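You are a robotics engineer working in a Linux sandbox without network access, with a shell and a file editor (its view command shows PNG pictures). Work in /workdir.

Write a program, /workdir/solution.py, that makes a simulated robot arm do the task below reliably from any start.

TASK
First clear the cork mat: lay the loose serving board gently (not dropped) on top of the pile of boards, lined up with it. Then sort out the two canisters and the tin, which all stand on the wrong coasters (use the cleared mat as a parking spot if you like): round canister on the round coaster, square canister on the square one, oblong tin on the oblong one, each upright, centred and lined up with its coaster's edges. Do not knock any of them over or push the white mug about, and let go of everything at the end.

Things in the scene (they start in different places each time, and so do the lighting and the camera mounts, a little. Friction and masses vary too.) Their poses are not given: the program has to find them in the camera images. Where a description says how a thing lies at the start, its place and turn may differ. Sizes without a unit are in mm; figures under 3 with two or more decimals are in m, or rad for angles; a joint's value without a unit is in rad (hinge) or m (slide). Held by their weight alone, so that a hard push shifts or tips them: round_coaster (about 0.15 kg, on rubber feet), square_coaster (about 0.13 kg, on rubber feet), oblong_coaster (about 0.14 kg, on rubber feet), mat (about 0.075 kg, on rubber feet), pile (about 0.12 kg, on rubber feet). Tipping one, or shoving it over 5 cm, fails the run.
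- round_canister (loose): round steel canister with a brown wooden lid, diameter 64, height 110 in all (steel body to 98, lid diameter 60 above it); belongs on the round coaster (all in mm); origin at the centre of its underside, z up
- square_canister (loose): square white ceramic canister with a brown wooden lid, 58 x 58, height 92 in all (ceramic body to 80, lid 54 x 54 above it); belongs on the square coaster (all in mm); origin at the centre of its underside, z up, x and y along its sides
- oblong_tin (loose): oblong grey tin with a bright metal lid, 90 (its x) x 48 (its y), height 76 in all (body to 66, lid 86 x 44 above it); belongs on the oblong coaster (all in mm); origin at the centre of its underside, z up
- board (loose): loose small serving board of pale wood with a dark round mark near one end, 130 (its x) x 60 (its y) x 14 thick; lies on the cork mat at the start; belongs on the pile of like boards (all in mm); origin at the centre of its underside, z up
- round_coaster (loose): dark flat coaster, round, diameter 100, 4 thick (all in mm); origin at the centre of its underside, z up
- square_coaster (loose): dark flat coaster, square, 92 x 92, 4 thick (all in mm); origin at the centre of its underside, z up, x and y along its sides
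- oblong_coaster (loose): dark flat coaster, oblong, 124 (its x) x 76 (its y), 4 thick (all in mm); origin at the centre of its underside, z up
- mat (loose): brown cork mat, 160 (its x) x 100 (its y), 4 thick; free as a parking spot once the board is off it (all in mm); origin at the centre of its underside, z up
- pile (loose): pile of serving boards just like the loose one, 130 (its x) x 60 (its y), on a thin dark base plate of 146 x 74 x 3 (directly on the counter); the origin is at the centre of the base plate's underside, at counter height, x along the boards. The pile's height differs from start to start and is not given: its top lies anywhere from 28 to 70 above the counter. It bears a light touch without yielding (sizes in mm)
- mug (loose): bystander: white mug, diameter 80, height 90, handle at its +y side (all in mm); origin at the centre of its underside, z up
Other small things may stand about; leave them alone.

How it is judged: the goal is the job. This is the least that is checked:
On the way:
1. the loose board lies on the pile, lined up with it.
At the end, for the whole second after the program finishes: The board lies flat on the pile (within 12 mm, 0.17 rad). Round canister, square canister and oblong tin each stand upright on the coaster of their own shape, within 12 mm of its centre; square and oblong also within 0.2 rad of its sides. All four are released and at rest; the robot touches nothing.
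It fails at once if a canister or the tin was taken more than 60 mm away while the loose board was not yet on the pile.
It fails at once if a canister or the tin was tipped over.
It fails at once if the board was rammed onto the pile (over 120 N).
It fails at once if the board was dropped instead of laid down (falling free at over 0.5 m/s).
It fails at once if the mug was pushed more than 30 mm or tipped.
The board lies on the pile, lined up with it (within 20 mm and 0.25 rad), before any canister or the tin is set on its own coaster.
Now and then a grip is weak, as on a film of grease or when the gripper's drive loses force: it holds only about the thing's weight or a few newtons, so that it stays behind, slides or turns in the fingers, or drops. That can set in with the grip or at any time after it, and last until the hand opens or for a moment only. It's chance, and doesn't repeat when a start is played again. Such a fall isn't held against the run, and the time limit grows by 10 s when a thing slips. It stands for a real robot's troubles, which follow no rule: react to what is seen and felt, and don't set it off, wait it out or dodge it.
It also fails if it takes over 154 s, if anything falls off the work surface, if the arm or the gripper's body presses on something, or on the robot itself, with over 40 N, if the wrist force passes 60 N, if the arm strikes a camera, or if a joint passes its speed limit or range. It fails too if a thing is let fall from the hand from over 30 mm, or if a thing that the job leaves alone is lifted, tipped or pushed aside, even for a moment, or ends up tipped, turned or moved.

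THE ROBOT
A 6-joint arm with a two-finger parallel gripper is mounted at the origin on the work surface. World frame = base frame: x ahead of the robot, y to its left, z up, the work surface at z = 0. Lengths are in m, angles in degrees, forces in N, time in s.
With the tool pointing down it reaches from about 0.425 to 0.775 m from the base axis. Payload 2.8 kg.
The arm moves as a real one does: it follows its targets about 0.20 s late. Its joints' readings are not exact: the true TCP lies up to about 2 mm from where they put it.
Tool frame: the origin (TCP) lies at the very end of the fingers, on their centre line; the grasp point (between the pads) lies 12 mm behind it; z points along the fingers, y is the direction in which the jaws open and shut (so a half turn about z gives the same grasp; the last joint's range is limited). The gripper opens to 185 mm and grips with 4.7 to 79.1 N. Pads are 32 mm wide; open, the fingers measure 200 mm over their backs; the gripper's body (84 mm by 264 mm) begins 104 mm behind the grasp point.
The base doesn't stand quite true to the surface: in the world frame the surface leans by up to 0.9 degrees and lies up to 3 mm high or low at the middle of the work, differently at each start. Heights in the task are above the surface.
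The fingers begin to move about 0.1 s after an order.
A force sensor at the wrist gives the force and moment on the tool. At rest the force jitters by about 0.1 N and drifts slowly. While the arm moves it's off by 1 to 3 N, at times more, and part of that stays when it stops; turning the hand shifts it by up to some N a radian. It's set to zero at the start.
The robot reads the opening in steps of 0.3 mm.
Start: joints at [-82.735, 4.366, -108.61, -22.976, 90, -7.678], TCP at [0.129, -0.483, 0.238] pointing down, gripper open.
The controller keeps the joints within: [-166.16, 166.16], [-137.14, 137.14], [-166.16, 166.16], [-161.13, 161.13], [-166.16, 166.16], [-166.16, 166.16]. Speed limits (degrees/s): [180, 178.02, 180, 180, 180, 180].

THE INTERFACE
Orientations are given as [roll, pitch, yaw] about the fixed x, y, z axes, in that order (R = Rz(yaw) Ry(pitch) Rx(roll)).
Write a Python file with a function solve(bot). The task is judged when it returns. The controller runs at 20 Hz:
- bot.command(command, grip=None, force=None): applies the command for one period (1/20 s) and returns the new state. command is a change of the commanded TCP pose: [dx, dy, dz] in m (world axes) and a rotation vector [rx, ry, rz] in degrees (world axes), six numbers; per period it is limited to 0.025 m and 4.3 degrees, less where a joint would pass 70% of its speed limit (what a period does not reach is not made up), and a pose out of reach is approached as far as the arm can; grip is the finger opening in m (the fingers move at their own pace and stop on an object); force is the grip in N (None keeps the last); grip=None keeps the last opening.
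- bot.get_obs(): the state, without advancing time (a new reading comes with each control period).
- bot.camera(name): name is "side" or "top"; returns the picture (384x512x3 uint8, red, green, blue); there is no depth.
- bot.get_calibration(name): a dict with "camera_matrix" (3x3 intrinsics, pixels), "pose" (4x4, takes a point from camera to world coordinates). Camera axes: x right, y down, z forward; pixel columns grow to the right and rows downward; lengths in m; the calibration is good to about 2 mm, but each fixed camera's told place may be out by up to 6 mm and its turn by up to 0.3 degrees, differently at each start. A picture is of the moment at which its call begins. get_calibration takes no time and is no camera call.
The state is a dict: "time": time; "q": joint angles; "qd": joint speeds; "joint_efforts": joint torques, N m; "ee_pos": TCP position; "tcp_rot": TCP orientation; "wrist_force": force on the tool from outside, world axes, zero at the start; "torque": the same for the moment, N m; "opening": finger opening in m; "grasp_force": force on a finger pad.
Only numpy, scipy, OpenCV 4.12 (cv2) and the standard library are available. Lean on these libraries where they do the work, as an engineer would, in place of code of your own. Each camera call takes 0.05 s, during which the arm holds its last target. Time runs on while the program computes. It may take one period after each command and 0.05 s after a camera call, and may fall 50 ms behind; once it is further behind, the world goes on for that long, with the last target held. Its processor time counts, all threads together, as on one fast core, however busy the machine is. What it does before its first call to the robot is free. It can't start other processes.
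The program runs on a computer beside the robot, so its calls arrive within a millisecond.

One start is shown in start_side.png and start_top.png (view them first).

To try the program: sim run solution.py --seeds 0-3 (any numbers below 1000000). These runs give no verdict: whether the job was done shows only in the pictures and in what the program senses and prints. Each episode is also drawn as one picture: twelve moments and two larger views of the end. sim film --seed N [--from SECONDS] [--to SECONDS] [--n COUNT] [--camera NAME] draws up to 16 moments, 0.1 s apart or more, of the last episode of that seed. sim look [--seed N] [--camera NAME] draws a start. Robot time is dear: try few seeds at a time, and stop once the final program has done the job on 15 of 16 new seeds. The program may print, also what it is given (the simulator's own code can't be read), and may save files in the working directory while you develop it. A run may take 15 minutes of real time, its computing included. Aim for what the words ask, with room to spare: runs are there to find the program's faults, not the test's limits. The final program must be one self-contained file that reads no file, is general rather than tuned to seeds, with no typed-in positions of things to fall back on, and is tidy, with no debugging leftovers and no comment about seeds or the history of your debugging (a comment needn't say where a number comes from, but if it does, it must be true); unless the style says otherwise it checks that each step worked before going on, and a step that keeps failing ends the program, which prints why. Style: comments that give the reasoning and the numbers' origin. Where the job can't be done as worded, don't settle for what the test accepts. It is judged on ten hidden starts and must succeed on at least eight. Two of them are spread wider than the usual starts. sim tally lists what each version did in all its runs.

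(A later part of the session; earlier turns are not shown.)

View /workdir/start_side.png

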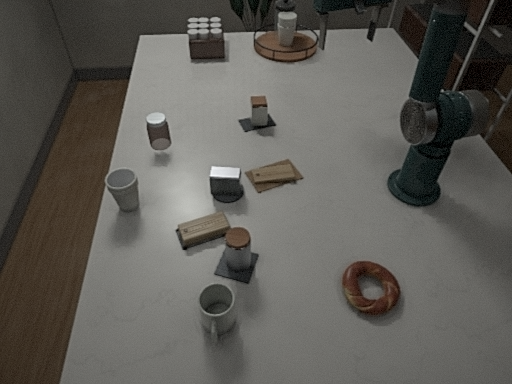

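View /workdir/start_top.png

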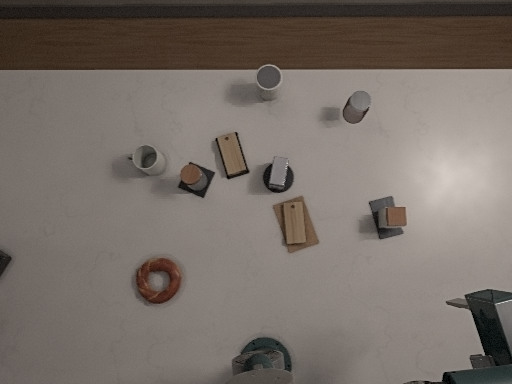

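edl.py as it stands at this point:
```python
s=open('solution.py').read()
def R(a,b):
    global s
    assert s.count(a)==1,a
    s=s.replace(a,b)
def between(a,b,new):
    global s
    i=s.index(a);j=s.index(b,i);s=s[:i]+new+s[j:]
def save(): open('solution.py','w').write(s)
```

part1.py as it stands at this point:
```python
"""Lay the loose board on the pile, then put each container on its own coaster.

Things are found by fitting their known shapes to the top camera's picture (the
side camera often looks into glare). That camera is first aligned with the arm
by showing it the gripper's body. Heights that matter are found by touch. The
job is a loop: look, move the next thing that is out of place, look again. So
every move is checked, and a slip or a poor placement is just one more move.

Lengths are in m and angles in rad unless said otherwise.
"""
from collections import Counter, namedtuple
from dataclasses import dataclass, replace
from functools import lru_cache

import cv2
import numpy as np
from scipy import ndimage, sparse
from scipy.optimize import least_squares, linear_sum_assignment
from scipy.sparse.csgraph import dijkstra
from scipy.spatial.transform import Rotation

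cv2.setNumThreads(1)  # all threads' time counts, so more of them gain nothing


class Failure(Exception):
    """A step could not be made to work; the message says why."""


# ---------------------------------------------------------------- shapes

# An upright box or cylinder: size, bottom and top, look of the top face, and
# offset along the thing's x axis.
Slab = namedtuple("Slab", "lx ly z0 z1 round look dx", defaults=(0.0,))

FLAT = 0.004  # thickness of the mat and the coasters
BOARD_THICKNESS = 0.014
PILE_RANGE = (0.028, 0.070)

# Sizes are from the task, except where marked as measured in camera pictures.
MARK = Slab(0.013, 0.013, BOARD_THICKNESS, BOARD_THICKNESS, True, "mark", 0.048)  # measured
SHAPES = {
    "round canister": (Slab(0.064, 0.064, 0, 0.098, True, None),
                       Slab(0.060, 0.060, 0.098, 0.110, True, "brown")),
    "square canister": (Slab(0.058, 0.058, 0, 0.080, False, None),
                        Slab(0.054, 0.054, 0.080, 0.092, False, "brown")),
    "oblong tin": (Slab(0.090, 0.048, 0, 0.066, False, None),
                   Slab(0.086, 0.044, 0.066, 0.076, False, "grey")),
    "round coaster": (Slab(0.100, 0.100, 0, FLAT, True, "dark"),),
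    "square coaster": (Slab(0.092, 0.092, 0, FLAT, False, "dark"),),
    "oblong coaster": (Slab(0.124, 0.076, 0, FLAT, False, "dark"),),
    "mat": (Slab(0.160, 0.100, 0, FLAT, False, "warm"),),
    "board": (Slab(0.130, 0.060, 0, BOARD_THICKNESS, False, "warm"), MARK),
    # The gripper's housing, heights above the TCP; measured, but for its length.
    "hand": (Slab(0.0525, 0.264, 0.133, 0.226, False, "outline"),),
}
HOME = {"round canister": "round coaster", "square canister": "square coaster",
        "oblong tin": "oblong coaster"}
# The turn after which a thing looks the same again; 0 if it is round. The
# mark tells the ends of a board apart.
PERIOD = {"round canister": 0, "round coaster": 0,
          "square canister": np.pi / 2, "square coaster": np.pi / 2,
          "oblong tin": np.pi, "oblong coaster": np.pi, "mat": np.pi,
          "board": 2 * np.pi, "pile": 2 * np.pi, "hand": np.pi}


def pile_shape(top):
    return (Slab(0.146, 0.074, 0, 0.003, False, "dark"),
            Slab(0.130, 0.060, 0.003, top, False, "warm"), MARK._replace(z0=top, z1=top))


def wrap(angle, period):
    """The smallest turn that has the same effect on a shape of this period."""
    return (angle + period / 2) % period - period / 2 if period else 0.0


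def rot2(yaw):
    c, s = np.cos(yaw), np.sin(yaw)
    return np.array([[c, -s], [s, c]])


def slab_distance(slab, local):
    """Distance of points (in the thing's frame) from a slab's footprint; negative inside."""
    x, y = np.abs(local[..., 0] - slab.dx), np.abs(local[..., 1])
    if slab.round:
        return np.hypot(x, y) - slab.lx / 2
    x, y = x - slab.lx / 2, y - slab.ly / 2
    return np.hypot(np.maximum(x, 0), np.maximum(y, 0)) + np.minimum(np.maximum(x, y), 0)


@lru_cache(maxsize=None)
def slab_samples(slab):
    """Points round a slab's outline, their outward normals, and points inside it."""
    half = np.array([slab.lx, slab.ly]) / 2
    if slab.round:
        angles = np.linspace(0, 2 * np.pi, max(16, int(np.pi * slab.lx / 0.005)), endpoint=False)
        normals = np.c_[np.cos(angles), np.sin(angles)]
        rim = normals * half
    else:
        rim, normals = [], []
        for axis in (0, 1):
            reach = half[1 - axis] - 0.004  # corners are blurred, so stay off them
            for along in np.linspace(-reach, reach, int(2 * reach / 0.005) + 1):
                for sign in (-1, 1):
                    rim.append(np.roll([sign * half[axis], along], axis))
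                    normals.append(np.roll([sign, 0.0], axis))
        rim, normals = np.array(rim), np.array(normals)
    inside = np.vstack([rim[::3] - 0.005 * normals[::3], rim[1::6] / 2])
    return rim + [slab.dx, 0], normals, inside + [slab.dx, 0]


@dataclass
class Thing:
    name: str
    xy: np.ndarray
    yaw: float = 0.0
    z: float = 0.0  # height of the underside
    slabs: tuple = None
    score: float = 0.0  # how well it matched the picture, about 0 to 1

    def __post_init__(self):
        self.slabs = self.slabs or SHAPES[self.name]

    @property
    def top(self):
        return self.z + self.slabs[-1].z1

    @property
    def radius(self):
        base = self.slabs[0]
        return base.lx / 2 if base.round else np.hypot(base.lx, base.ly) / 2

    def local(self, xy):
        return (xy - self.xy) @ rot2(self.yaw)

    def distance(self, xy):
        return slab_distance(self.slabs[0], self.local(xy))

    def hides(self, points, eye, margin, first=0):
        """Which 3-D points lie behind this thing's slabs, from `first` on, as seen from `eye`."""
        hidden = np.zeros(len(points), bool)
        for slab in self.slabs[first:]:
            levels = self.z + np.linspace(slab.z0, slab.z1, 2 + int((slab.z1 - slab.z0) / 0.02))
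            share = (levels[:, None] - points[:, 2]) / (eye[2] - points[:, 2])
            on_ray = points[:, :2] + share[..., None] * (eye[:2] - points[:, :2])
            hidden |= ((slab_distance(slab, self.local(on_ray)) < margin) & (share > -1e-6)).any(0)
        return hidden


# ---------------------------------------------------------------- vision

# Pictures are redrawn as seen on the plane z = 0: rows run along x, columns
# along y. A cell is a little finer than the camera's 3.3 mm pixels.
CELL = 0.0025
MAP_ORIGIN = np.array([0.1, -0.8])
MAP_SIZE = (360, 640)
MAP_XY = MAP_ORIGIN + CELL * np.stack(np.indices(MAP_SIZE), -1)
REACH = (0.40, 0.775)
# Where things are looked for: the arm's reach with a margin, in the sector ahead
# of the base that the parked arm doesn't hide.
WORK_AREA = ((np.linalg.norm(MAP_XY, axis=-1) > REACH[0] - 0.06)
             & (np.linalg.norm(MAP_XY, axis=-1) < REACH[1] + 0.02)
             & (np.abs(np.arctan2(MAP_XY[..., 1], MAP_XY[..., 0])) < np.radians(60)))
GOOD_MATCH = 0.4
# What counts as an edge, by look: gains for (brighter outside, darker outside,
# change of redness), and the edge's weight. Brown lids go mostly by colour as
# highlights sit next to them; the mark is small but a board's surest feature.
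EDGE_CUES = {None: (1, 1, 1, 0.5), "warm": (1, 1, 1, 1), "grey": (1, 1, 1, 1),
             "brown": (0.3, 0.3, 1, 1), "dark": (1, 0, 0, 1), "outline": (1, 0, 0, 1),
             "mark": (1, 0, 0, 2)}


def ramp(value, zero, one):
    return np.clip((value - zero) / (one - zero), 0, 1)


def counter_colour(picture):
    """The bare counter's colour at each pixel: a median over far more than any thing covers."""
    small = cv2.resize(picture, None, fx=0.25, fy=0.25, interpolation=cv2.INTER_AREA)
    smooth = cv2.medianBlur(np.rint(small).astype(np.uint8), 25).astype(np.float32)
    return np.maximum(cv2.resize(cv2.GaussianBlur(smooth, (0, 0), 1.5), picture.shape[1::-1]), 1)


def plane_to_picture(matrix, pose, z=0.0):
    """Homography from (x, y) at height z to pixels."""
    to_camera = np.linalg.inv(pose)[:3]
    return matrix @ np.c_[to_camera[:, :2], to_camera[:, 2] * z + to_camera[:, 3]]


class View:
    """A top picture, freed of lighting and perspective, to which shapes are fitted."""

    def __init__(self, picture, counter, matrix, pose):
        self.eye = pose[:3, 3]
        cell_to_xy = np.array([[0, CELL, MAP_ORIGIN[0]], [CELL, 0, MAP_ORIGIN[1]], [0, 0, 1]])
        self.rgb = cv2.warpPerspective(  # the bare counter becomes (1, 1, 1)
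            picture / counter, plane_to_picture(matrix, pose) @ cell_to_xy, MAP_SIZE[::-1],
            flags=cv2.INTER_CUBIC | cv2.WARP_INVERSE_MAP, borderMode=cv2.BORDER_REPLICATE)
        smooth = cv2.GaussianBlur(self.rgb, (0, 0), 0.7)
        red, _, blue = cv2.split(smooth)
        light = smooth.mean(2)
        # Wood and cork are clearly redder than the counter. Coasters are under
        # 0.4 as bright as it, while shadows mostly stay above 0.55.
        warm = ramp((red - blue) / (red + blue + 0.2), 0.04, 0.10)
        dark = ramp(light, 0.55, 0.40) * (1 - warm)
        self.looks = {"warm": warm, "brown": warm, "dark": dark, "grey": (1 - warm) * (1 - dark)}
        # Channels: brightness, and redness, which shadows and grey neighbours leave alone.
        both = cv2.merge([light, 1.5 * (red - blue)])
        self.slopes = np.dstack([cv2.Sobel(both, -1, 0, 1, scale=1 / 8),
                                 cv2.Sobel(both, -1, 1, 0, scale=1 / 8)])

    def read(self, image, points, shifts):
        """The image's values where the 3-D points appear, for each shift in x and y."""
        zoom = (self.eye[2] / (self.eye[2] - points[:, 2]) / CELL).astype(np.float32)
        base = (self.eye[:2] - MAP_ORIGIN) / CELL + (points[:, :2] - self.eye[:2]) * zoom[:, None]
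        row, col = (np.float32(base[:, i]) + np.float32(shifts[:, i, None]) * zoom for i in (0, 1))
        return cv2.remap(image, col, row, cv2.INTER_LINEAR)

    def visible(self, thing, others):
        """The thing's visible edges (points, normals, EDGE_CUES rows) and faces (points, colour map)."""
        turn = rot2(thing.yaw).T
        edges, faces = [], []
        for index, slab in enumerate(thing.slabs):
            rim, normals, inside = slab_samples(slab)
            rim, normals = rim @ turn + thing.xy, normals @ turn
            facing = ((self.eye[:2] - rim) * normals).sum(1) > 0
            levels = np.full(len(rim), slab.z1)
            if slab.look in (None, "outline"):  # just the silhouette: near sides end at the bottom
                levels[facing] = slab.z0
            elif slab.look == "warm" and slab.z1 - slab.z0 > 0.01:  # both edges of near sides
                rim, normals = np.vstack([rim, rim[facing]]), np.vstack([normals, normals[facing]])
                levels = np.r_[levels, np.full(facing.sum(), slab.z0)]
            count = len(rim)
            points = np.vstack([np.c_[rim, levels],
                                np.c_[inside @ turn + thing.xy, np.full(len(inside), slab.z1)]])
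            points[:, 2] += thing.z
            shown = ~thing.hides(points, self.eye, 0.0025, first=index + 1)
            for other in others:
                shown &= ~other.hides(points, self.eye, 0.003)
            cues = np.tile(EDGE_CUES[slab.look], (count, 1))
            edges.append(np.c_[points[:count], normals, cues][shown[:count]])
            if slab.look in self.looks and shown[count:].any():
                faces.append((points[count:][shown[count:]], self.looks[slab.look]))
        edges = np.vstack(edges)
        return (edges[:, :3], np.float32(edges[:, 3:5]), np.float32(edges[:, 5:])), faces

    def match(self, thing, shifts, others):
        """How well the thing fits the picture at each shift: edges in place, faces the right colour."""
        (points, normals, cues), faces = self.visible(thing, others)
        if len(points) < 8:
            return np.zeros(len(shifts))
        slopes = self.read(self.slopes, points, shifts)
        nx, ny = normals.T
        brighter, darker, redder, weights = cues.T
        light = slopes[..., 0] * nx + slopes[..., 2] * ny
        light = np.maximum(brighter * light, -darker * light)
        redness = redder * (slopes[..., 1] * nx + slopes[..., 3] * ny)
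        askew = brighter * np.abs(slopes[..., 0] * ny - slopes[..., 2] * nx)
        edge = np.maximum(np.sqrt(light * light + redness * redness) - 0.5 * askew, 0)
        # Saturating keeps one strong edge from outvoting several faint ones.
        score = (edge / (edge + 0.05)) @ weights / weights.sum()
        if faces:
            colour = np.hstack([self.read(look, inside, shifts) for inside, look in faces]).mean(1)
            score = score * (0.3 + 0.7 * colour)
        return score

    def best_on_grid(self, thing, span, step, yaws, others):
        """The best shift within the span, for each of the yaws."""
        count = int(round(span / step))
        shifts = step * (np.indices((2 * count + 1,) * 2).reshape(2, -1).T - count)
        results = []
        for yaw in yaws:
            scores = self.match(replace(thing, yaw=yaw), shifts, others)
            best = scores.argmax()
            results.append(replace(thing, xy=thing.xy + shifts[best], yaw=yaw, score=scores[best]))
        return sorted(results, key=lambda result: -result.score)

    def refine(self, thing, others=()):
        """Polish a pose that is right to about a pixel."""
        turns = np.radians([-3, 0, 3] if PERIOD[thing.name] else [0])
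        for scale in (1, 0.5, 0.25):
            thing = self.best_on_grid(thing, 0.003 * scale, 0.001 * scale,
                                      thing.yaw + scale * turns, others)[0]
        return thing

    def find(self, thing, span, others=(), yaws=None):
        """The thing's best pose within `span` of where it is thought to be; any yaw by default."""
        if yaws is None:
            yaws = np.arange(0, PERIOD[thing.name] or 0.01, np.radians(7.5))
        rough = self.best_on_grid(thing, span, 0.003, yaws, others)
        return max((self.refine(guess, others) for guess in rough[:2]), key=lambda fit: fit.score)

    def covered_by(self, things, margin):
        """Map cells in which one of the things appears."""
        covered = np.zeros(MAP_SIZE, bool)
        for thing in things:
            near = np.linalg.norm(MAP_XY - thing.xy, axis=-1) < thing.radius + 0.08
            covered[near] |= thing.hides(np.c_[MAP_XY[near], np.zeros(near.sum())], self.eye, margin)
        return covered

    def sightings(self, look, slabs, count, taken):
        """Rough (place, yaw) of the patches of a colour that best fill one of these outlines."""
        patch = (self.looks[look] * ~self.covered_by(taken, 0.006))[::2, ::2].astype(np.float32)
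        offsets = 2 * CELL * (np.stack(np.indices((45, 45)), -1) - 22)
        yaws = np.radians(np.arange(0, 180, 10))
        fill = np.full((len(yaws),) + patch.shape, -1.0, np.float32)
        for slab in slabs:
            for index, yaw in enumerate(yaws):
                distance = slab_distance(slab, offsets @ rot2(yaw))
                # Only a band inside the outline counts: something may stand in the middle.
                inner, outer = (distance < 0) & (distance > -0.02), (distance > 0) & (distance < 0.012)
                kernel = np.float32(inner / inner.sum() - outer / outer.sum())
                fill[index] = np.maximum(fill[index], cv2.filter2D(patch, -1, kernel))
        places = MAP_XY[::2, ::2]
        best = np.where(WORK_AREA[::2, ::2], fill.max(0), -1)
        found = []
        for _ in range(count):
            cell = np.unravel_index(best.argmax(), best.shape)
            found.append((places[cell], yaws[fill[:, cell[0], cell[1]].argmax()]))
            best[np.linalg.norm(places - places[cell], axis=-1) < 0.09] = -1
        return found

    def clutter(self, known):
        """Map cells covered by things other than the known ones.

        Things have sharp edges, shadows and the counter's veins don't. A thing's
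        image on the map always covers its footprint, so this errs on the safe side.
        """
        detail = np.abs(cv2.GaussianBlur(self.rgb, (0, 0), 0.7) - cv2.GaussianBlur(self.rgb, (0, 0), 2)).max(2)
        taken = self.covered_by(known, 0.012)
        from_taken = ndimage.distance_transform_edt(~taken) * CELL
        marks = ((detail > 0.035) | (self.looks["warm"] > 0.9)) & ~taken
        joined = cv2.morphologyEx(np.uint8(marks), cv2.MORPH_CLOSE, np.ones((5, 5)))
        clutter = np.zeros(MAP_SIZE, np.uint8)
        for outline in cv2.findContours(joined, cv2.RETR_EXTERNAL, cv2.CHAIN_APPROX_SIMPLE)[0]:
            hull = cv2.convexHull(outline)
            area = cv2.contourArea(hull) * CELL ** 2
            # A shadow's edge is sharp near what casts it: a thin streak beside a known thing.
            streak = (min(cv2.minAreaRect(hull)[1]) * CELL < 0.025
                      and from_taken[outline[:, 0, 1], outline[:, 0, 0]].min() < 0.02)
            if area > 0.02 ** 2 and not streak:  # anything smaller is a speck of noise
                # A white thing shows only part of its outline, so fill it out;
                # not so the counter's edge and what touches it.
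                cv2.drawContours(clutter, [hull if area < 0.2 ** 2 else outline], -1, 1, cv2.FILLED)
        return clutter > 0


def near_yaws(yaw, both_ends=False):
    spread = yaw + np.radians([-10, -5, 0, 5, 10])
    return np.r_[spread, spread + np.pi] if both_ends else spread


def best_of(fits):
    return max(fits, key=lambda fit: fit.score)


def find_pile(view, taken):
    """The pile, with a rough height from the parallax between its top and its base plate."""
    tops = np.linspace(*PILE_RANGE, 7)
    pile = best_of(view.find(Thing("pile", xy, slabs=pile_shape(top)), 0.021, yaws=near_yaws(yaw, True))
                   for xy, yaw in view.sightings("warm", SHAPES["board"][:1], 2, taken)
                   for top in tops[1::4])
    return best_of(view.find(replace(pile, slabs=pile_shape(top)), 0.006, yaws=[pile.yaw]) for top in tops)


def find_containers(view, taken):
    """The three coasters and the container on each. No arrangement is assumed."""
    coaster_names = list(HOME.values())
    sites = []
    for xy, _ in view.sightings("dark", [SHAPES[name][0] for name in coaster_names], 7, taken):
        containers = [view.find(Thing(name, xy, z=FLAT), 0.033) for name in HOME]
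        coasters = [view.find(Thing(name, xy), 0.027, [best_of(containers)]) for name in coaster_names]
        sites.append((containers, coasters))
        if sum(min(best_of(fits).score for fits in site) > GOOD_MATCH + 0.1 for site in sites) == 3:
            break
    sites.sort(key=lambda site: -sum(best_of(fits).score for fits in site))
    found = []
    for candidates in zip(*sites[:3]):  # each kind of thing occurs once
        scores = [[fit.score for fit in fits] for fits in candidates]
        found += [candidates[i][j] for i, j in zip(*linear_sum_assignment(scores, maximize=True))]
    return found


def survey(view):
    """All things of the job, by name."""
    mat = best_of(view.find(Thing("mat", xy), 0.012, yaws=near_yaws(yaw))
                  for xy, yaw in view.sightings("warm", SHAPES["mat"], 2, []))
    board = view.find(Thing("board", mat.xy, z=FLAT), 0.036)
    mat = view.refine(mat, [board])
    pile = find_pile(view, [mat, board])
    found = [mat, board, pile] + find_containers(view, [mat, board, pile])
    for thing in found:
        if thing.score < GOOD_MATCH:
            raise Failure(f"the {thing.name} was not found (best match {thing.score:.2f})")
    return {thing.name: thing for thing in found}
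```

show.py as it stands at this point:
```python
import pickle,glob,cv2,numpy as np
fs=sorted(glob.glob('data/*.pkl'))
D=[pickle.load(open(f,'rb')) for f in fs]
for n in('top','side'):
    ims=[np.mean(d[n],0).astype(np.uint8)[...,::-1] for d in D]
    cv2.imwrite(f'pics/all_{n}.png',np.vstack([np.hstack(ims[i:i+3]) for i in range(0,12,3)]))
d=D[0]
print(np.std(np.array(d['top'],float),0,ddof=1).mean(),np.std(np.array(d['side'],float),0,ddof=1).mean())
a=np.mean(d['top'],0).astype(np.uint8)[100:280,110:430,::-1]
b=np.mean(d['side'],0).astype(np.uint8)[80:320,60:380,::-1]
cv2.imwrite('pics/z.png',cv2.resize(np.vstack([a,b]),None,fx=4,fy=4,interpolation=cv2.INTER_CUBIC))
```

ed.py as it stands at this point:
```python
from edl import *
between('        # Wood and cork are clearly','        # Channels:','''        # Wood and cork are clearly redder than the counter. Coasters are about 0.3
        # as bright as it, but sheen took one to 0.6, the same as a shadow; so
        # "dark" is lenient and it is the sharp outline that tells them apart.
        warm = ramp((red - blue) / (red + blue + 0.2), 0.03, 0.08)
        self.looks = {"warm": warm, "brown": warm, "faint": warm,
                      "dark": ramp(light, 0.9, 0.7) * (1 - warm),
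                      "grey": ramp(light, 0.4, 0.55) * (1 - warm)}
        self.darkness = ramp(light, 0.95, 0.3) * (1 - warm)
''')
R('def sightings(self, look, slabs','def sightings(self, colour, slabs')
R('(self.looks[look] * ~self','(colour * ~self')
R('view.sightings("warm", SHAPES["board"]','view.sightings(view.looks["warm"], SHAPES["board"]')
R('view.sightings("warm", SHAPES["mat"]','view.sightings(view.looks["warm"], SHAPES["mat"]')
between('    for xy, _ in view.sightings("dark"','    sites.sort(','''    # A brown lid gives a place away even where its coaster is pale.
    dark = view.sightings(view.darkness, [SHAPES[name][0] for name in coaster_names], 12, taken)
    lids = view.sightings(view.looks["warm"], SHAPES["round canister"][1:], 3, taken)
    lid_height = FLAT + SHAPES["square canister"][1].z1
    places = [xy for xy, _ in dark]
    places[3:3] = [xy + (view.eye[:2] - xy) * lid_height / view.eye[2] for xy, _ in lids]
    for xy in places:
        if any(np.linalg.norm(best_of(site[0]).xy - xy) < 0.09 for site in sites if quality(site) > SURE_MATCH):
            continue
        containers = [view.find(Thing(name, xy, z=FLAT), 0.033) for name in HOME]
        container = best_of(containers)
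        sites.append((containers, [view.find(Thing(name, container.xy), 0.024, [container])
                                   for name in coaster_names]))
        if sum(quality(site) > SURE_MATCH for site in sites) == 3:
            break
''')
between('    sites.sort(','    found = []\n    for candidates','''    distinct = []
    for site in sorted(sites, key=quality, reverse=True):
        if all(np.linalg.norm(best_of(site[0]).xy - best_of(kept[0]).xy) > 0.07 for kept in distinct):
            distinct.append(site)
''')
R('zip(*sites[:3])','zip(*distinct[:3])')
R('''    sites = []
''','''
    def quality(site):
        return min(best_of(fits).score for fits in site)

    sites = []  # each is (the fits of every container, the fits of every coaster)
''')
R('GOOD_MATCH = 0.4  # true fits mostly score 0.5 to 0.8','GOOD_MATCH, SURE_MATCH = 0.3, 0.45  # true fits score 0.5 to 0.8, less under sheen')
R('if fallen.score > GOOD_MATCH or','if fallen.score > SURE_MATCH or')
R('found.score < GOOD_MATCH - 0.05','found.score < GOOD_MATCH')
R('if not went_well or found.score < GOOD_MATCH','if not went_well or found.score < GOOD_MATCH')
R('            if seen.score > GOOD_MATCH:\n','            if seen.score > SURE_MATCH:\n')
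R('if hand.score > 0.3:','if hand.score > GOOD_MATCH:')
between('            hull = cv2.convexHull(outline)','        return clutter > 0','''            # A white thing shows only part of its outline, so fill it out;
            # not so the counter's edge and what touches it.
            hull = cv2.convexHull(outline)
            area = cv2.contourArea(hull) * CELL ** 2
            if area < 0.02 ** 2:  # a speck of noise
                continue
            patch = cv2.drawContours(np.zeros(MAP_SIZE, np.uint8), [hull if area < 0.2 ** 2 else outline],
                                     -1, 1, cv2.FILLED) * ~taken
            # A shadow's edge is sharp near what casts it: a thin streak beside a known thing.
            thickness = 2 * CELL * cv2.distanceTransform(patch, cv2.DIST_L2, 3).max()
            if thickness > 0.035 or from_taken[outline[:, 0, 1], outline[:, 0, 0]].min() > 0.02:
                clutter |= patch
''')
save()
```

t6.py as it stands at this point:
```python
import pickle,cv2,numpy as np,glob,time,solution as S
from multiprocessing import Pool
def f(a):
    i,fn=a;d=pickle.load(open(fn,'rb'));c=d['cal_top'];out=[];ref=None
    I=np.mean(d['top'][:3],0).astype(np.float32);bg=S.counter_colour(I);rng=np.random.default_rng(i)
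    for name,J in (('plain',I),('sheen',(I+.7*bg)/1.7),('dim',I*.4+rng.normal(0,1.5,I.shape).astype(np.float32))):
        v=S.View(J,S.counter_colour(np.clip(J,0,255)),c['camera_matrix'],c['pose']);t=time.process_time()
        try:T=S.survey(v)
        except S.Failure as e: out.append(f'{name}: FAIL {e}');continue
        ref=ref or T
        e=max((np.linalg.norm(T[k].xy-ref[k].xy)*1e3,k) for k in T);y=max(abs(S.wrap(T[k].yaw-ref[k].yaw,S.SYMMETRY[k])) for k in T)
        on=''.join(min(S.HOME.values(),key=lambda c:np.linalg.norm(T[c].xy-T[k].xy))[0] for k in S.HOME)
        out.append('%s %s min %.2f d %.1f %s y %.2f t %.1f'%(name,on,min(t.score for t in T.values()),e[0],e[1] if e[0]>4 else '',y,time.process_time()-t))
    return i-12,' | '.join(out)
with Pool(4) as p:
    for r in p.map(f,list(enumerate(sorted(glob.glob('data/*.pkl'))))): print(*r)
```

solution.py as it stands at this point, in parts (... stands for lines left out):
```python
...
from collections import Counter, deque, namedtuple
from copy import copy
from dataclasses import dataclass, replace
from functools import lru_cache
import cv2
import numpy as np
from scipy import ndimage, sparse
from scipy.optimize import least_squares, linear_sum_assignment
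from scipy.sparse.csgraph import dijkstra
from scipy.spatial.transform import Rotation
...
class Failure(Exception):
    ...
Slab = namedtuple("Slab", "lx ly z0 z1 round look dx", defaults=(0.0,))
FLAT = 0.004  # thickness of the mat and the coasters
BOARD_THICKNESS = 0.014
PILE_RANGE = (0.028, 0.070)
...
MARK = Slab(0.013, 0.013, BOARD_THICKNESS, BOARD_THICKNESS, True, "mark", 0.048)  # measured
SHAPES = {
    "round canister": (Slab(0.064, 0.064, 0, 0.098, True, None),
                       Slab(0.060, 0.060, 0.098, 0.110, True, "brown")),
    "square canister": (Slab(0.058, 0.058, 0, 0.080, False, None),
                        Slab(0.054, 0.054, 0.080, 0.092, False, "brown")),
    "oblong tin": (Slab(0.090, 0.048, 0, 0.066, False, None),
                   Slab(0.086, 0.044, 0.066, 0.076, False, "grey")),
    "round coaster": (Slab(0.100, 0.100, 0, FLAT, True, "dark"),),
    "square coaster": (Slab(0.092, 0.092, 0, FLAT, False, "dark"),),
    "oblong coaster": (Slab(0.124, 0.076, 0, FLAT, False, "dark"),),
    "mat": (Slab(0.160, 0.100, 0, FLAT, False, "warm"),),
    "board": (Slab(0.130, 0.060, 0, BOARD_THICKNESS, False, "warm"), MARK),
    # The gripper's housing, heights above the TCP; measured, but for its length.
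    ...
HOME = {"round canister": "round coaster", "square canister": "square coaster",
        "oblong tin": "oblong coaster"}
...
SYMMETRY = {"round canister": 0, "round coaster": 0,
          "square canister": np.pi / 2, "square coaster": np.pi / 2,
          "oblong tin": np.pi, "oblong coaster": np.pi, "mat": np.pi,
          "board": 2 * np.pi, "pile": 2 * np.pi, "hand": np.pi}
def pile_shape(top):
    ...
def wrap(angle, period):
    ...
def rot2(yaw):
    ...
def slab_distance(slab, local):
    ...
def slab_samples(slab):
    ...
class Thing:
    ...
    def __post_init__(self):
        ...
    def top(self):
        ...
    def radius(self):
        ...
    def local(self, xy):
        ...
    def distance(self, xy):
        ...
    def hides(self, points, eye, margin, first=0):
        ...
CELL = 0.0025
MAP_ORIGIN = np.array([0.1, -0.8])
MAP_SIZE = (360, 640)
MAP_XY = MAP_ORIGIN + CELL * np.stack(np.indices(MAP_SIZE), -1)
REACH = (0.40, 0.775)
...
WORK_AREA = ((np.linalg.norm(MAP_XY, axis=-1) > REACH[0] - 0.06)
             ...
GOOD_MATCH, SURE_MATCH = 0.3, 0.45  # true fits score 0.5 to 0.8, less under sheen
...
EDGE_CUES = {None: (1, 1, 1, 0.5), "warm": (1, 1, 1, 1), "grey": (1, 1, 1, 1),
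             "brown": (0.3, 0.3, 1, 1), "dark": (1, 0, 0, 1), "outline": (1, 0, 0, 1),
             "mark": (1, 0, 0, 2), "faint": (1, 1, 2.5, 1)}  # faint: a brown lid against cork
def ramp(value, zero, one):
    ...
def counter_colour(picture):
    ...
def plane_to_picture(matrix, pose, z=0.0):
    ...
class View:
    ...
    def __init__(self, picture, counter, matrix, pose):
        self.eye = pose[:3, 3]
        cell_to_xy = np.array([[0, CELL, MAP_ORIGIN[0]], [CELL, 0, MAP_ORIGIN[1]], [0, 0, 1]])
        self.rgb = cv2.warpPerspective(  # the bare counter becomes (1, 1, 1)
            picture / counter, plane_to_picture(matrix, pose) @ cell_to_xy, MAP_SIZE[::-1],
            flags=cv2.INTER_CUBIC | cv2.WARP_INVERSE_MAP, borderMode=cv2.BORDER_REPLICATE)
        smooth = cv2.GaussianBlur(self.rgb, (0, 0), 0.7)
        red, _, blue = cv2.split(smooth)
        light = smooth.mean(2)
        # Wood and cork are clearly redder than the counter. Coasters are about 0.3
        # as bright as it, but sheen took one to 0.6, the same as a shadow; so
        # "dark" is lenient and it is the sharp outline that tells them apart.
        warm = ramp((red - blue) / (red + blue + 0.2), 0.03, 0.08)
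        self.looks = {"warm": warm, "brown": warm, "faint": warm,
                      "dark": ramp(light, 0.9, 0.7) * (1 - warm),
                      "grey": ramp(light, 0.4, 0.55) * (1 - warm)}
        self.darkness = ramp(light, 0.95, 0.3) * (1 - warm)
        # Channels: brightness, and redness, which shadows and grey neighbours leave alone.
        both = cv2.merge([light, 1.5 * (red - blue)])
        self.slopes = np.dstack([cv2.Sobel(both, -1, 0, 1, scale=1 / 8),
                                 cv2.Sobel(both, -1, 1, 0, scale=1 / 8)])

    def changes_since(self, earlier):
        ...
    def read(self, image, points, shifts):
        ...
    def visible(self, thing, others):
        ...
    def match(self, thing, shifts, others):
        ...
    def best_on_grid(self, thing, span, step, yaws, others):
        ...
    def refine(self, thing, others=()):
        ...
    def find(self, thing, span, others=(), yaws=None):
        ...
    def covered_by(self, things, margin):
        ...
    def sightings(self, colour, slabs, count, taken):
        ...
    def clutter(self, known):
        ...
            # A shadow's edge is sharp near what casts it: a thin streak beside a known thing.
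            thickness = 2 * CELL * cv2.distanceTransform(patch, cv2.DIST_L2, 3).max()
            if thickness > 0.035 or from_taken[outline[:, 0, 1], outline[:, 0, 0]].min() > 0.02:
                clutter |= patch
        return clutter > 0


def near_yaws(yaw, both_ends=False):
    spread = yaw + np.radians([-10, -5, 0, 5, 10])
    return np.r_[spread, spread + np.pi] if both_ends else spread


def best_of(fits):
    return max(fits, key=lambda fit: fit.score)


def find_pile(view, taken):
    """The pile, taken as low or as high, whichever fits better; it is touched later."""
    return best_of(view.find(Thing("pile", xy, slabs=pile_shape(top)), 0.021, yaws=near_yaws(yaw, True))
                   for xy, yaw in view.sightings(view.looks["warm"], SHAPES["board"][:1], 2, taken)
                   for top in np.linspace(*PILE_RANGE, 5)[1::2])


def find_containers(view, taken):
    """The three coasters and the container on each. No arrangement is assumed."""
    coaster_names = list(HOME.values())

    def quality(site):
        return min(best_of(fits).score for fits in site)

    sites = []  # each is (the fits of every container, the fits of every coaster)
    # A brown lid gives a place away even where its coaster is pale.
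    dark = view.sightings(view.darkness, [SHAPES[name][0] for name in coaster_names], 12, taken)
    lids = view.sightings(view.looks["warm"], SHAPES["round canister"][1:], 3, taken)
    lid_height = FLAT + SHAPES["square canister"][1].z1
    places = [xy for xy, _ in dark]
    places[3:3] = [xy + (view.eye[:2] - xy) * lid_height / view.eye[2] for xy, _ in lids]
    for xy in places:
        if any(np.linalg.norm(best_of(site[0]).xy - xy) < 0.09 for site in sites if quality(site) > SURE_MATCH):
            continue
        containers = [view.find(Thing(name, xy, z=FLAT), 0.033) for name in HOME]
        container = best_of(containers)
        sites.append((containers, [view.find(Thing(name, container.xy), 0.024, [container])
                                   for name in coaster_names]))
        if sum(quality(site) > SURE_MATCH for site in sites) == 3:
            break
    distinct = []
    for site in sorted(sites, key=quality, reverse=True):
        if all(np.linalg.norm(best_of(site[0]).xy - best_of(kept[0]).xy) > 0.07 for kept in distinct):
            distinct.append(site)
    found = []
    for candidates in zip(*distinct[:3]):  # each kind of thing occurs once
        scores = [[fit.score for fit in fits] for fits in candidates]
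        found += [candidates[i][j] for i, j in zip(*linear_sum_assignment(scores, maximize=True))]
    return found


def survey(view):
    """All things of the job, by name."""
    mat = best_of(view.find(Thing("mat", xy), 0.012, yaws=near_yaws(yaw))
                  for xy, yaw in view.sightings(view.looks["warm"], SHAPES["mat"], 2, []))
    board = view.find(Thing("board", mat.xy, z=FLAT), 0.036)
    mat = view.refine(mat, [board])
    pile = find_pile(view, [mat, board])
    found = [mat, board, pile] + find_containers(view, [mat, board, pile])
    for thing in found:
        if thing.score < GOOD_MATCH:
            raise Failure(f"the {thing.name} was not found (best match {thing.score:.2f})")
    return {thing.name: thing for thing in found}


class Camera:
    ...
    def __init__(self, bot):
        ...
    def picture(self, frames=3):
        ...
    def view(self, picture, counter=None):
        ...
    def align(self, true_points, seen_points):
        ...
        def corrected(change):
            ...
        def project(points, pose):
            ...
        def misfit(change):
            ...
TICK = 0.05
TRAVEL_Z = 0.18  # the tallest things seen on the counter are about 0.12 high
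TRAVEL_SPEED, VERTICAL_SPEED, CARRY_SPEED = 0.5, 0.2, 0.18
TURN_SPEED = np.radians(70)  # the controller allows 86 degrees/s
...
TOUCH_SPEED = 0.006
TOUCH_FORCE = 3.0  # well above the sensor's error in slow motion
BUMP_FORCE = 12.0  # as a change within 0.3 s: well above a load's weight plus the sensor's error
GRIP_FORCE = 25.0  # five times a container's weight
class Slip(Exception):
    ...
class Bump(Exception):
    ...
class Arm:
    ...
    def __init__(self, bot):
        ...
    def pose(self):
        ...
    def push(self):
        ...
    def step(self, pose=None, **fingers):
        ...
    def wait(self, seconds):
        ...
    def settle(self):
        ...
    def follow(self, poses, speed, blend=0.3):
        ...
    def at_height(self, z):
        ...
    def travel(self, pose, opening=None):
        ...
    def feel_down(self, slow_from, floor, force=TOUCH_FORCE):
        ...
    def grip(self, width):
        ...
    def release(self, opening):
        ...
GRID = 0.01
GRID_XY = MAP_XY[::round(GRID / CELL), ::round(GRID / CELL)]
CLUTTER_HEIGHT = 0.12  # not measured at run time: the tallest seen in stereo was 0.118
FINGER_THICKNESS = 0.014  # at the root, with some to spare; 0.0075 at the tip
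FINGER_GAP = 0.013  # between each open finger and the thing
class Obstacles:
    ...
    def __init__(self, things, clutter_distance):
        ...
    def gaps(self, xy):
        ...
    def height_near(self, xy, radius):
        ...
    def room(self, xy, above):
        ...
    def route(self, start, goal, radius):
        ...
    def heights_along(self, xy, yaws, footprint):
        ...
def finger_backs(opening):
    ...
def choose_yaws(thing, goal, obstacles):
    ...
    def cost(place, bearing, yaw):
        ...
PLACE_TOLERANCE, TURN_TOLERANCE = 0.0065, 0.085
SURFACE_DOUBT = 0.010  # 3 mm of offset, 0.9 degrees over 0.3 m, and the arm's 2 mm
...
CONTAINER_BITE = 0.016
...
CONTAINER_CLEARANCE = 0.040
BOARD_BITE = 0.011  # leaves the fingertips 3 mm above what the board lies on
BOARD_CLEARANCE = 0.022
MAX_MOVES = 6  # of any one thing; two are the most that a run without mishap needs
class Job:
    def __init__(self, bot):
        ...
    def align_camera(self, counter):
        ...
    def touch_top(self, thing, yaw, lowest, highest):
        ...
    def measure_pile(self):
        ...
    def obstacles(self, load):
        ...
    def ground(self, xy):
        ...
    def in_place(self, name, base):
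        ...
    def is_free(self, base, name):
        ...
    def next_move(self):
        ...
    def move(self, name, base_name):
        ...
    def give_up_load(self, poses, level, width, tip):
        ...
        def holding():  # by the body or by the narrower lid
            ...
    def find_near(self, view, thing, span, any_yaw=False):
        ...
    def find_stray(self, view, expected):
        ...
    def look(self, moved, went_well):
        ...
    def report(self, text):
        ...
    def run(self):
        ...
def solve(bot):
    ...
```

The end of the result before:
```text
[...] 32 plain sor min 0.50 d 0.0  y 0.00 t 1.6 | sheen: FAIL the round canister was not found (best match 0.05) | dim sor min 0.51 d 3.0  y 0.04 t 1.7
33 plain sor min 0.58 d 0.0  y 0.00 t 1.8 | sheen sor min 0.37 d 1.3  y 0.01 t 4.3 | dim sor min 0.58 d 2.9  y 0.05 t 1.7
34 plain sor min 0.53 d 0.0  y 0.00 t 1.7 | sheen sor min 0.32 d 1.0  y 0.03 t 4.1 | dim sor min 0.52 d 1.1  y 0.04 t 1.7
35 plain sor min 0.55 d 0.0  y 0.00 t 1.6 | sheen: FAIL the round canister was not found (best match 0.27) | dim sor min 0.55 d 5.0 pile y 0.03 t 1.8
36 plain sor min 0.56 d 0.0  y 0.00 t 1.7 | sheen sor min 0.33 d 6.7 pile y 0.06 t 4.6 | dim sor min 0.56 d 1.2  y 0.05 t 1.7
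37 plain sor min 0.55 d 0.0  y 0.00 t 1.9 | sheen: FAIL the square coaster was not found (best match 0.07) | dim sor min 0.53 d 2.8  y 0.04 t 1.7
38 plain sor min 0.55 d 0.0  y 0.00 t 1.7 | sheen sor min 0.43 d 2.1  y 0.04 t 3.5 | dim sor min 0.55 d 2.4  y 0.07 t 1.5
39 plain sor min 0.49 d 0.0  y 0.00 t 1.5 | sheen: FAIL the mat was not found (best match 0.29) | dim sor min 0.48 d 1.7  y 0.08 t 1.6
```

```bash
cd /workdir; cat > t7.py <<'E'
import pickle,cv2,numpy as np,glob,solution as S
from multiprocessing import Pool
src=open('solution.py').read().replace('0.03, 0.08)','0.04, 0.10)');exec(src,S.__dict__)
def f(fn):
    d=pickle.load(open(fn,'rb'));c=d['cal_top']
    I=np.mean(d['top'][:3],0).astype(np.float32)
    v=S.View(I,S.counter_colour(I),c['camera_matrix'],c['pose'])
    try:T=S.survey(v)
    except S.Failure as e: print(e);return None
    out={}
    for k,t in T.items():
        oth=[o for o in T.values() if o.z>t.z and np.linalg.norm(o.xy-t.xy)<.05]
        _,faces=v.visible(t,oth)
        if faces:
            r,g,b=np.median(v.read(v.rgb,faces[-1][0],np.zeros((1,2)))[0],0);out[k]=((r-b)/(r+b+.2),(r+g+b)/3,t.score)
    sg=v.sightings(v.looks['warm'],S.SHAPES['board'][:1],3,[T['mat'],T['board']]);p=T['pile']
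    out['sight']=[(round(np.linalg.norm(xy-p.xy)*1e3),round(np.degrees(S.wrap(y-p.yaw,np.pi)))) for xy,y in sg]
    pickle.dump({k:{**t.__dict__,'slabs':[tuple(s) for s in t.slabs]} for k,t in T.items()},open(fn[:-4]+'.ref','wb'))
    return out
with Pool(4) as p: R=[r for r in p.map(f,sorted(glob.glob('data/*.pkl'))) if r]
np.set_printoptions(precision=2,suppress=True)
for k in R[0]:
    if k!='sight':
        a=np.array([r[k] for r in R if k in r]);print(k,'red',np.percentile(a[:,0],[0,5,50,95,100]),'light',np.percentile(a[:,1],[0,50,95,100]),'score',np.sort(a[:,2])[:3])
print([r['sight'][0] for r in R])
E
OPENBLAS_NUM_THREADS=1 python3 t7.py
```

```text
the oblong tin was not found (best match 0.29)
mat red [0.09 0.1  0.12 0.14 0.15] light [0.53 0.64 0.75 0.81] score [0.59 0.59 0.6 ]
board red [0.09 0.1  0.12 0.15 0.15] light [0.73 0.87 0.96 1.  ] score [0.58 0.61 0.63]
pile red [0.07 0.09 0.11 0.14 0.15] light [0.71 0.86 0.96 1.  ] score [0.46 0.48 0.49]
square canister red [0.1  0.11 0.15 0.18 0.21] light [0.55 0.63 0.71 0.77] score [0.46 0.48 0.48]
round canister red [0.11 0.12 0.15 0.17 0.18] light [0.57 0.65 0.73 0.75] score [0.47 0.49 0.49]
oblong tin red [-0.04 -0.03 -0.02 -0.    0.01] light [0.64 0.97 1.2  1.4 ] score [0.32 0.33 0.34]
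oblong coaster red [-0.03 -0.02  0.01  0.04  0.07] light [0.18 0.32 0.46 0.61] score [0.67 0.7  0.71]
square coaster red [-0.01 -0.01  0.01  0.03  0.08] light [0.17 0.33 0.44 0.49] score [0.73 0.73 0.73]
round coaster red [-0.01 -0.01  0.01  0.02  0.06] light [0.12 0.24 0.43 0.5 ] score [0.32 0.36 0.42]
[(22, 14), (13, 4), (621, 15), (10, 11), (15, -9), (19, -6), (12, 3), (7, -9), (11, 2), (17, -14), (302, -15), (10, -3), (17, 9), (17, -9), (11, 0), (7, -13), (299, -11), (6, -4), (19, -3), (5, -15), (8, -15), (12, 6), (393, 24), (10, -9), (14, -15), (9, 4), (23, -9), (14, -3), (10, -9), (15, 3), (14, -9), (7, 3), (8, -15), (18, -1), (12, -4), (17, 3), (19, -6), (21, -15), (23, -2), (11, -11), (13, -4), (17, 7), (15, -11), (26, -2), (6, -10), (10, -9), (16, -11), (2, 15), (7, 1), (12, -4), (19, 2)]
```

```bash
cd /workdir; cat > ed.py <<'E'
from edl import *
between('        # Wood and cork are clearly','        self.looks =','''        # Red minus blue measured over 0.11 on wood and cork, under 0.06 on the rest.
        # Coasters are about 0.3 as bright as the counter, but sheen can take one to
        # 0.6, like a shadow; so "dark" is lenient and the sharp outline decides.
        warm = ramp(red - blue, 0.05, 0.11)
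''')
R('self.darkness = ramp(light, 0.95, 0.3) * (1 - warm)','self.black = ramp(light, 0.55, 0.4) * (1 - warm)  # darker than shadows')
between('def near_yaws','def best_of','''def near_yaws(yaw, degrees=10):
    return yaw + np.radians(np.arange(-degrees, degrees + 1, 5))


''')
between('    return best_of(view.find(Thing("pile"','def find_containers','''    fits = []
    for xy, yaw in view.sightings(view.looks["warm"], SHAPES["board"][:1], 5, taken):
        # Its sides are wooden too, which puts the sighting off by up to 26 mm and 15 degrees.
        rough = view.find(Thing("pile", xy, slabs=pile_shape(np.mean(PILE_RANGE))), 0.036,
                          yaws=np.r_[near_yaws(yaw, 25), near_yaws(yaw + np.pi, 25)])
        fits += [view.find(replace(rough, slabs=pile_shape(top)), 0.012, yaws=near_yaws(rough.yaw + flip, 5))
                 for top in np.linspace(*PILE_RANGE, 4) for flip in (0, np.pi)]
        if best_of(fits).score > SURE_MATCH:
            break
    return best_of(fits)


''')
R('"""The pile, taken as low or as high, whichever fits better; it is touched later."""','"""The pile. Its height is only a guess here; it is touched later."""')
between('    # A brown lid gives a place away','    for xy in places:','''    # Likeliest places first: black patches; then brown lids, which give a
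    # place away even where sheen pales the coaster; then any dim patch.
    outlines = [SHAPES[name][0] for name in coaster_names]
    lid = SHAPES["round canister"][1]
    places = [xy for xy, _ in view.sightings(view.black, outlines, 4, taken)]
    places += [xy + (view.eye[:2] - xy) * lid.z1 / view.eye[2]
               for xy, _ in view.sightings(view.looks["warm"], [lid], 4, taken)]
    places += [xy for xy, _ in view.sightings(view.looks["dark"], outlines, 8, taken)]
''')
R('view.find(Thing(name, xy, z=FLAT), 0.033)','view.find(Thing(name, xy, z=FLAT), 0.042)')
R('''view.find(Thing("mat", xy), 0.012, yaws=near_yaws(yaw))''','''view.find(Thing("mat", xy), 0.021, yaws=near_yaws(yaw, 15))''')
R('SHAPES["mat"], 2, [])','SHAPES["mat"], 3, [])')
save()
E
python3 ed.py; sed -i 's/(I+.7\*bg)\/1.7/(I+.35*bg)\/1.35/' t6.py; OPENBLAS_NUM_THREADS=1 python3 t6.py
```

```text
-12 plain sor min 0.51 d 0.0  y 0.00 t 3.0 | sheen sor min 0.45 d 0.6  y 0.00 t 5.1 | dim sor min 0.52 d 0.6  y 0.01 t 3.1
-11 plain sor min 0.54 d 0.0  y 0.00 t 2.9 | sheen sor min 0.47 d 0.6  y 0.01 t 3.6 | dim sor min 0.54 d 1.0  y 0.04 t 3.0
-10 plain sor min 0.56 d 0.0  y 0.00 t 4.5 | sheen sor min 0.49 d 0.4  y 0.01 t 2.7 | dim sor min 0.55 d 0.7  y 0.01 t 4.1
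-9 plain sor min 0.53 d 0.0  y 0.00 t 3.4 | sheen sor min 0.45 d 1.8  y 0.03 t 3.4 | dim sor min 0.50 d 2.0  y 0.04 t 3.4
-8 plain sor min 0.58 d 0.0  y 0.00 t 3.2 | sheen sor min 0.50 d 0.4  y 0.00 t 2.9 | dim sor min 0.57 d 1.3  y 0.01 t 3.1
-7 plain sor min 0.54 d 0.0  y 0.00 t 3.2 | sheen sor min 0.47 d 0.6  y 0.01 t 3.3 | dim sor min 0.54 d 1.6  y 0.05 t 3.0
-6 plain sor min 0.52 d 0.0  y 0.00 t 2.7 | sheen sor min 0.45 d 0.7  y 0.01 t 5.9 | dim sor min 0.51 d 3.6  y 0.07 t 3.0
-5 plain sor min 0.55 d 0.0  y 0.00 t 3.2 | sheen sor min 0.48 d 0.4  y 0.01 t 3.3 | dim sor min 0.54 d 2.1  y 0.01 t 2.9
-4 plain sor min 0.53 d 0.0  y 0.00 t 3.0 | sheen sor min 0.45 d 0.5  y 0.01 t 3.0 | dim sor min 0.54 d 0.8  y 0.01 t 3.5
-3 plain sor min 0.58 d 0.0  y 0.00 t 3.2 | sheen sor min 0.51 d 0.4  y 0.01 t 3.2 | dim sor min 0.58 d 5.0 oblong tin y 0.01 t 3.4
-2 plain sor min 0.52 d 0.0  y 0.00 t 3.7 | sheen sor min 0.46 d 0.7  y 0.01 t 2.8 | dim sor min 0.53 d 1.0  y 0.01 t 2.9
-1 plain sor min 0.58 d 0.0  y 0.00 t 3.1 | sheen sor min 0.51 d 1.0  y 0.01 t 3.6 | dim sor min 0.58 d 0.6  y 0.04 t 3.4
0 plain sor min 0.51 d 0.0  y 0.00 t 3.2 | sheen sor min 0.43 d 1.1  y 0.01 t 5.1 | dim sor min 0.51 d 4.6 oblong tin y 0.03 t 3.0
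1 plain sor min 0.53 d 0.0  y 0.00 t 3.1 | sheen sor min 0.47 d 1.1  y 0.01 t 4.0 | dim sor min 0.53 d 0.9  y 0.01 t 3.0
2 plain sor min 0.50 d 0.0  y 0.00 t 3.0 | sheen: FAIL the round canister was not found (best match 0.28) | dim sor min 0.47 d 1.3  y 0.01 t 2.8
3 plain sor min 0.52 d 0.0  y 0.00 t 3.0 | sheen sor min 0.45 d 2.3  y 0.01 t 3.6 | dim sor min 0.53 d 6.8 square canister y 0.05 t 3.4
4 plain sor min 0.54 d 0.0  y 0.00 t 4.5 | sheen sor min 0.47 d 1.0  y 0.01 t 4.3 | dim sor min 0.55 d 1.5  y 0.03 t 4.7
5 plain sor min 0.59 d 0.0  y 0.00 t 3.4 | sheen sor min 0.51 d 4.6 oblong tin y 0.01 t 3.7 | dim sor min 0.59 d 0.6  y 0.03 t 3.5
6 plain sor min 0.56 d 0.0  y 0.00 t 3.6 | sheen sor min 0.49 d 0.6  y 0.01 t 3.2 | dim sor min 0.56 d 1.0  y 0.01 t 2.9
7 plain sor min 0.56 d 0.0  y 0.00 t 3.5 | sheen sor min 0.48 d 0.8  y 0.01 t 3.2 | dim sor min 0.55 d 0.8  y 0.01 t 3.0
8 plain sor min 0.56 d 0.0  y 0.00 t 3.5 | sheen sor min 0.49 d 1.8  y 0.02 t 3.8 | dim sor min 0.56 d 0.8  y 0.03 t 3.4
9 plain sor min 0.49 d 0.0  y 0.00 t 3.5 | sheen sor min 0.42 d 0.5  y 0.00 t 6.4 | dim sor min 0.48 d 2.2  y 0.03 t 3.1
10 plain sor min 0.57 d 0.0  y 0.00 t 4.0 | sheen sor min 0.51 d 0.5  y 0.02 t 2.8 | dim sor min 0.58 d 1.1  y 0.02 t 3.8
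11 plain sor min 0.54 d 0.0  y 0.00 t 2.7 | sheen: FAIL the round canister was not found (best match 0.04) | dim sor min 0.53 d 0.7  y 0.03 t 3.0
12 plain sor min 0.56 d 0.0  y 0.00 t 3.4 | sheen sor min 0.48 d 0.8  y 0.03 t 3.6 | dim sor min 0.54 d 4.0  y 0.03 t 3.0
13 plain osr min 0.46 d 0.0  y 0.00 t 3.7 | sheen sor min 0.47 d 388.6 square canister y 0.52 t 3.9 | dim osr min 0.48 d 1.8  y 0.12 t 3.8
14 plain sor min 0.49 d 0.0  y 0.00 t 3.0 | sheen sor min 0.43 d 0.3  y 0.00 t 6.4 | dim sor min 0.49 d 0.8  y 0.00 t 3.2
15 plain sor min 0.54 d 0.0  y 0.00 t 2.8 | sheen sor min 0.47 d 0.6  y 0.01 t 2.9 | dim sor min 0.55 d 1.8  y 0.01 t 2.3
16 plain sor min 0.50 d 0.0  y 0.00 t 3.5 | sheen: FAIL the round canister was not found (best match 0.11) | dim sor min 0.49 d 1.3  y 0.01 t 3.6
17 plain sor min 0.57 d 0.0  y 0.00 t 4.2 | sheen sor min 0.50 d 0.9  y 0.01 t 3.6 | dim sor min 0.57 d 1.0  y 0.01 t 4.3
18 plain sor min 0.56 d 0.0  y 0.00 t 3.6 | sheen sor min 0.49 d 0.8  y 0.01 t 2.7 | dim sor min 0.55 d 1.0  y 0.01 t 2.6
19 plain sor min 0.52 d 0.0  y 0.00 t 3.2 | sheen sor min 0.44 d 0.6  y 0.00 t 5.3 | dim sor min 0.53 d 2.0  y 0.01 t 2.7
20 plain sor min 0.54 d 0.0  y 0.00 t 2.7 | sheen sor min 0.46 d 0.8  y 0.05 t 3.3 | dim sor min 0.53 d 4.8 square canister y 0.04 t 2.8
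21 plain sor min 0.58 d 0.0  y 0.00 t 3.5 | sheen sor min 0.50 d 2.7  y 0.03 t 3.6 | dim sor min 0.57 d 1.8  y 0.05 t 3.6
22 plain sor min 0.51 d 0.0  y 0.00 t 3.1 | sheen sor min 0.42 d 0.7  y 0.00 t 6.3 | dim sor min 0.52 d 1.1  y 0.02 t 3.4
23 plain sor min 0.50 d 0.0  y 0.00 t 4.4 | sheen: FAIL the round canister was not found (best match 0.15) | dim sor min 0.53 d 0.9  y 0.01 t 4.4
24 plain sor min 0.53 d 0.0  y 0.00 t 2.6 | sheen sor min 0.48 d 0.6  y 0.01 t 2.8 | dim sor min 0.55 d 0.9  y 0.01 t 3.8
25 plain sor min 0.52 d 0.0  y 0.00 t 3.5 | sheen: FAIL the round canister was not found (best match 0.07) | dim sor min 0.50 d 1.2  y 0.03 t 3.5
26 plain sor min 0.54 d 0.0  y 0.00 t 2.6 | sheen sor min 0.46 d 0.6  y 0.00 t 2.8 | dim sor min 0.53 d 0.8  y 0.04 t 3.1
27 plain sor min 0.56 d 0.0  y 0.00 t 4.1 | sheen sor min 0.49 d 0.4  y 0.01 t 3.4 | dim sor min 0.57 d 1.5  y 0.03 t 3.0
28 plain sor min 0.53 d 0.0  y 0.00 t 3.4 | sheen sor min 0.46 d 2.3  y 0.01 t 3.2 | dim sor min 0.53 d 2.3  y 0.04 t 3.6
29 plain sor min 0.58 d 0.0  y 0.00 t 3.8 | sheen sor min 0.51 d 1.0  y 0.01 t 3.0 | dim sor min 0.58 d 0.4  y 0.01 t 3.0
30 plain sor min 0.55 d 0.0  y 0.00 t 2.8 | sheen sor min 0.49 d 0.6  y 0.00 t 2.5 | dim sor min 0.55 d 0.6  y 0.01 t 4.0
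31 plain sor min 0.58 d 0.0  y 0.00 t 3.4 | sheen sor min 0.51 d 0.5  y 0.00 t 3.1 | dim sor min 0.59 d 1.3  y 0.01 t 3.1
32 plain sor min 0.50 d 0.0  y 0.00 t 2.6 | sheen sor min 0.43 d 3.5  y 0.03 t 5.5 | dim sor min 0.51 d 0.8  y 0.03 t 2.8
33 plain sor min 0.58 d 0.0  y 0.00 t 2.9 | sheen sor min 0.51 d 0.8  y 0.03 t 2.8 | dim sor min 0.58 d 1.5  y 0.04 t 2.7
34 plain sor min 0.53 d 0.0  y 0.00 t 3.0 | sheen sor min 0.46 d 1.5  y 0.03 t 2.8 | dim sor min 0.52 d 0.4  y 0.03 t 3.2
35 plain sor min 0.55 d 0.0  y 0.00 t 3.2 | sheen sor min 0.46 d 0.5  y 0.01 t 3.3 | dim sor min 0.55 d 0.8  y 0.01 t 2.8
36 plain sor min 0.56 d 0.0  y 0.00 t 3.2 | sheen sor min 0.49 d 3.6  y 0.01 t 4.1 | dim sor min 0.56 d 3.5  y 0.05 t 2.7
37 plain sor min 0.55 d 0.0  y 0.00 t 2.6 | sheen sor min 0.47 d 0.5  y 0.01 t 3.2 | dim sor min 0.53 d 1.5  y 0.04 t 3.2
38 plain sor min 0.55 d 0.0  y 0.00 t 2.8 | sheen sor min 0.48 d 1.3  y 0.03 t 2.5 | dim sor min 0.55 d 1.3  y 0.03 t 2.7
39 plain sor min 0.49 d 0.0  y 0.00 t 3.1 | sheen sor min 0.35 d 3.5  y 0.01 t 5.8 | dim sor min 0.48 d 1.7  y 0.08 t 2.4
```

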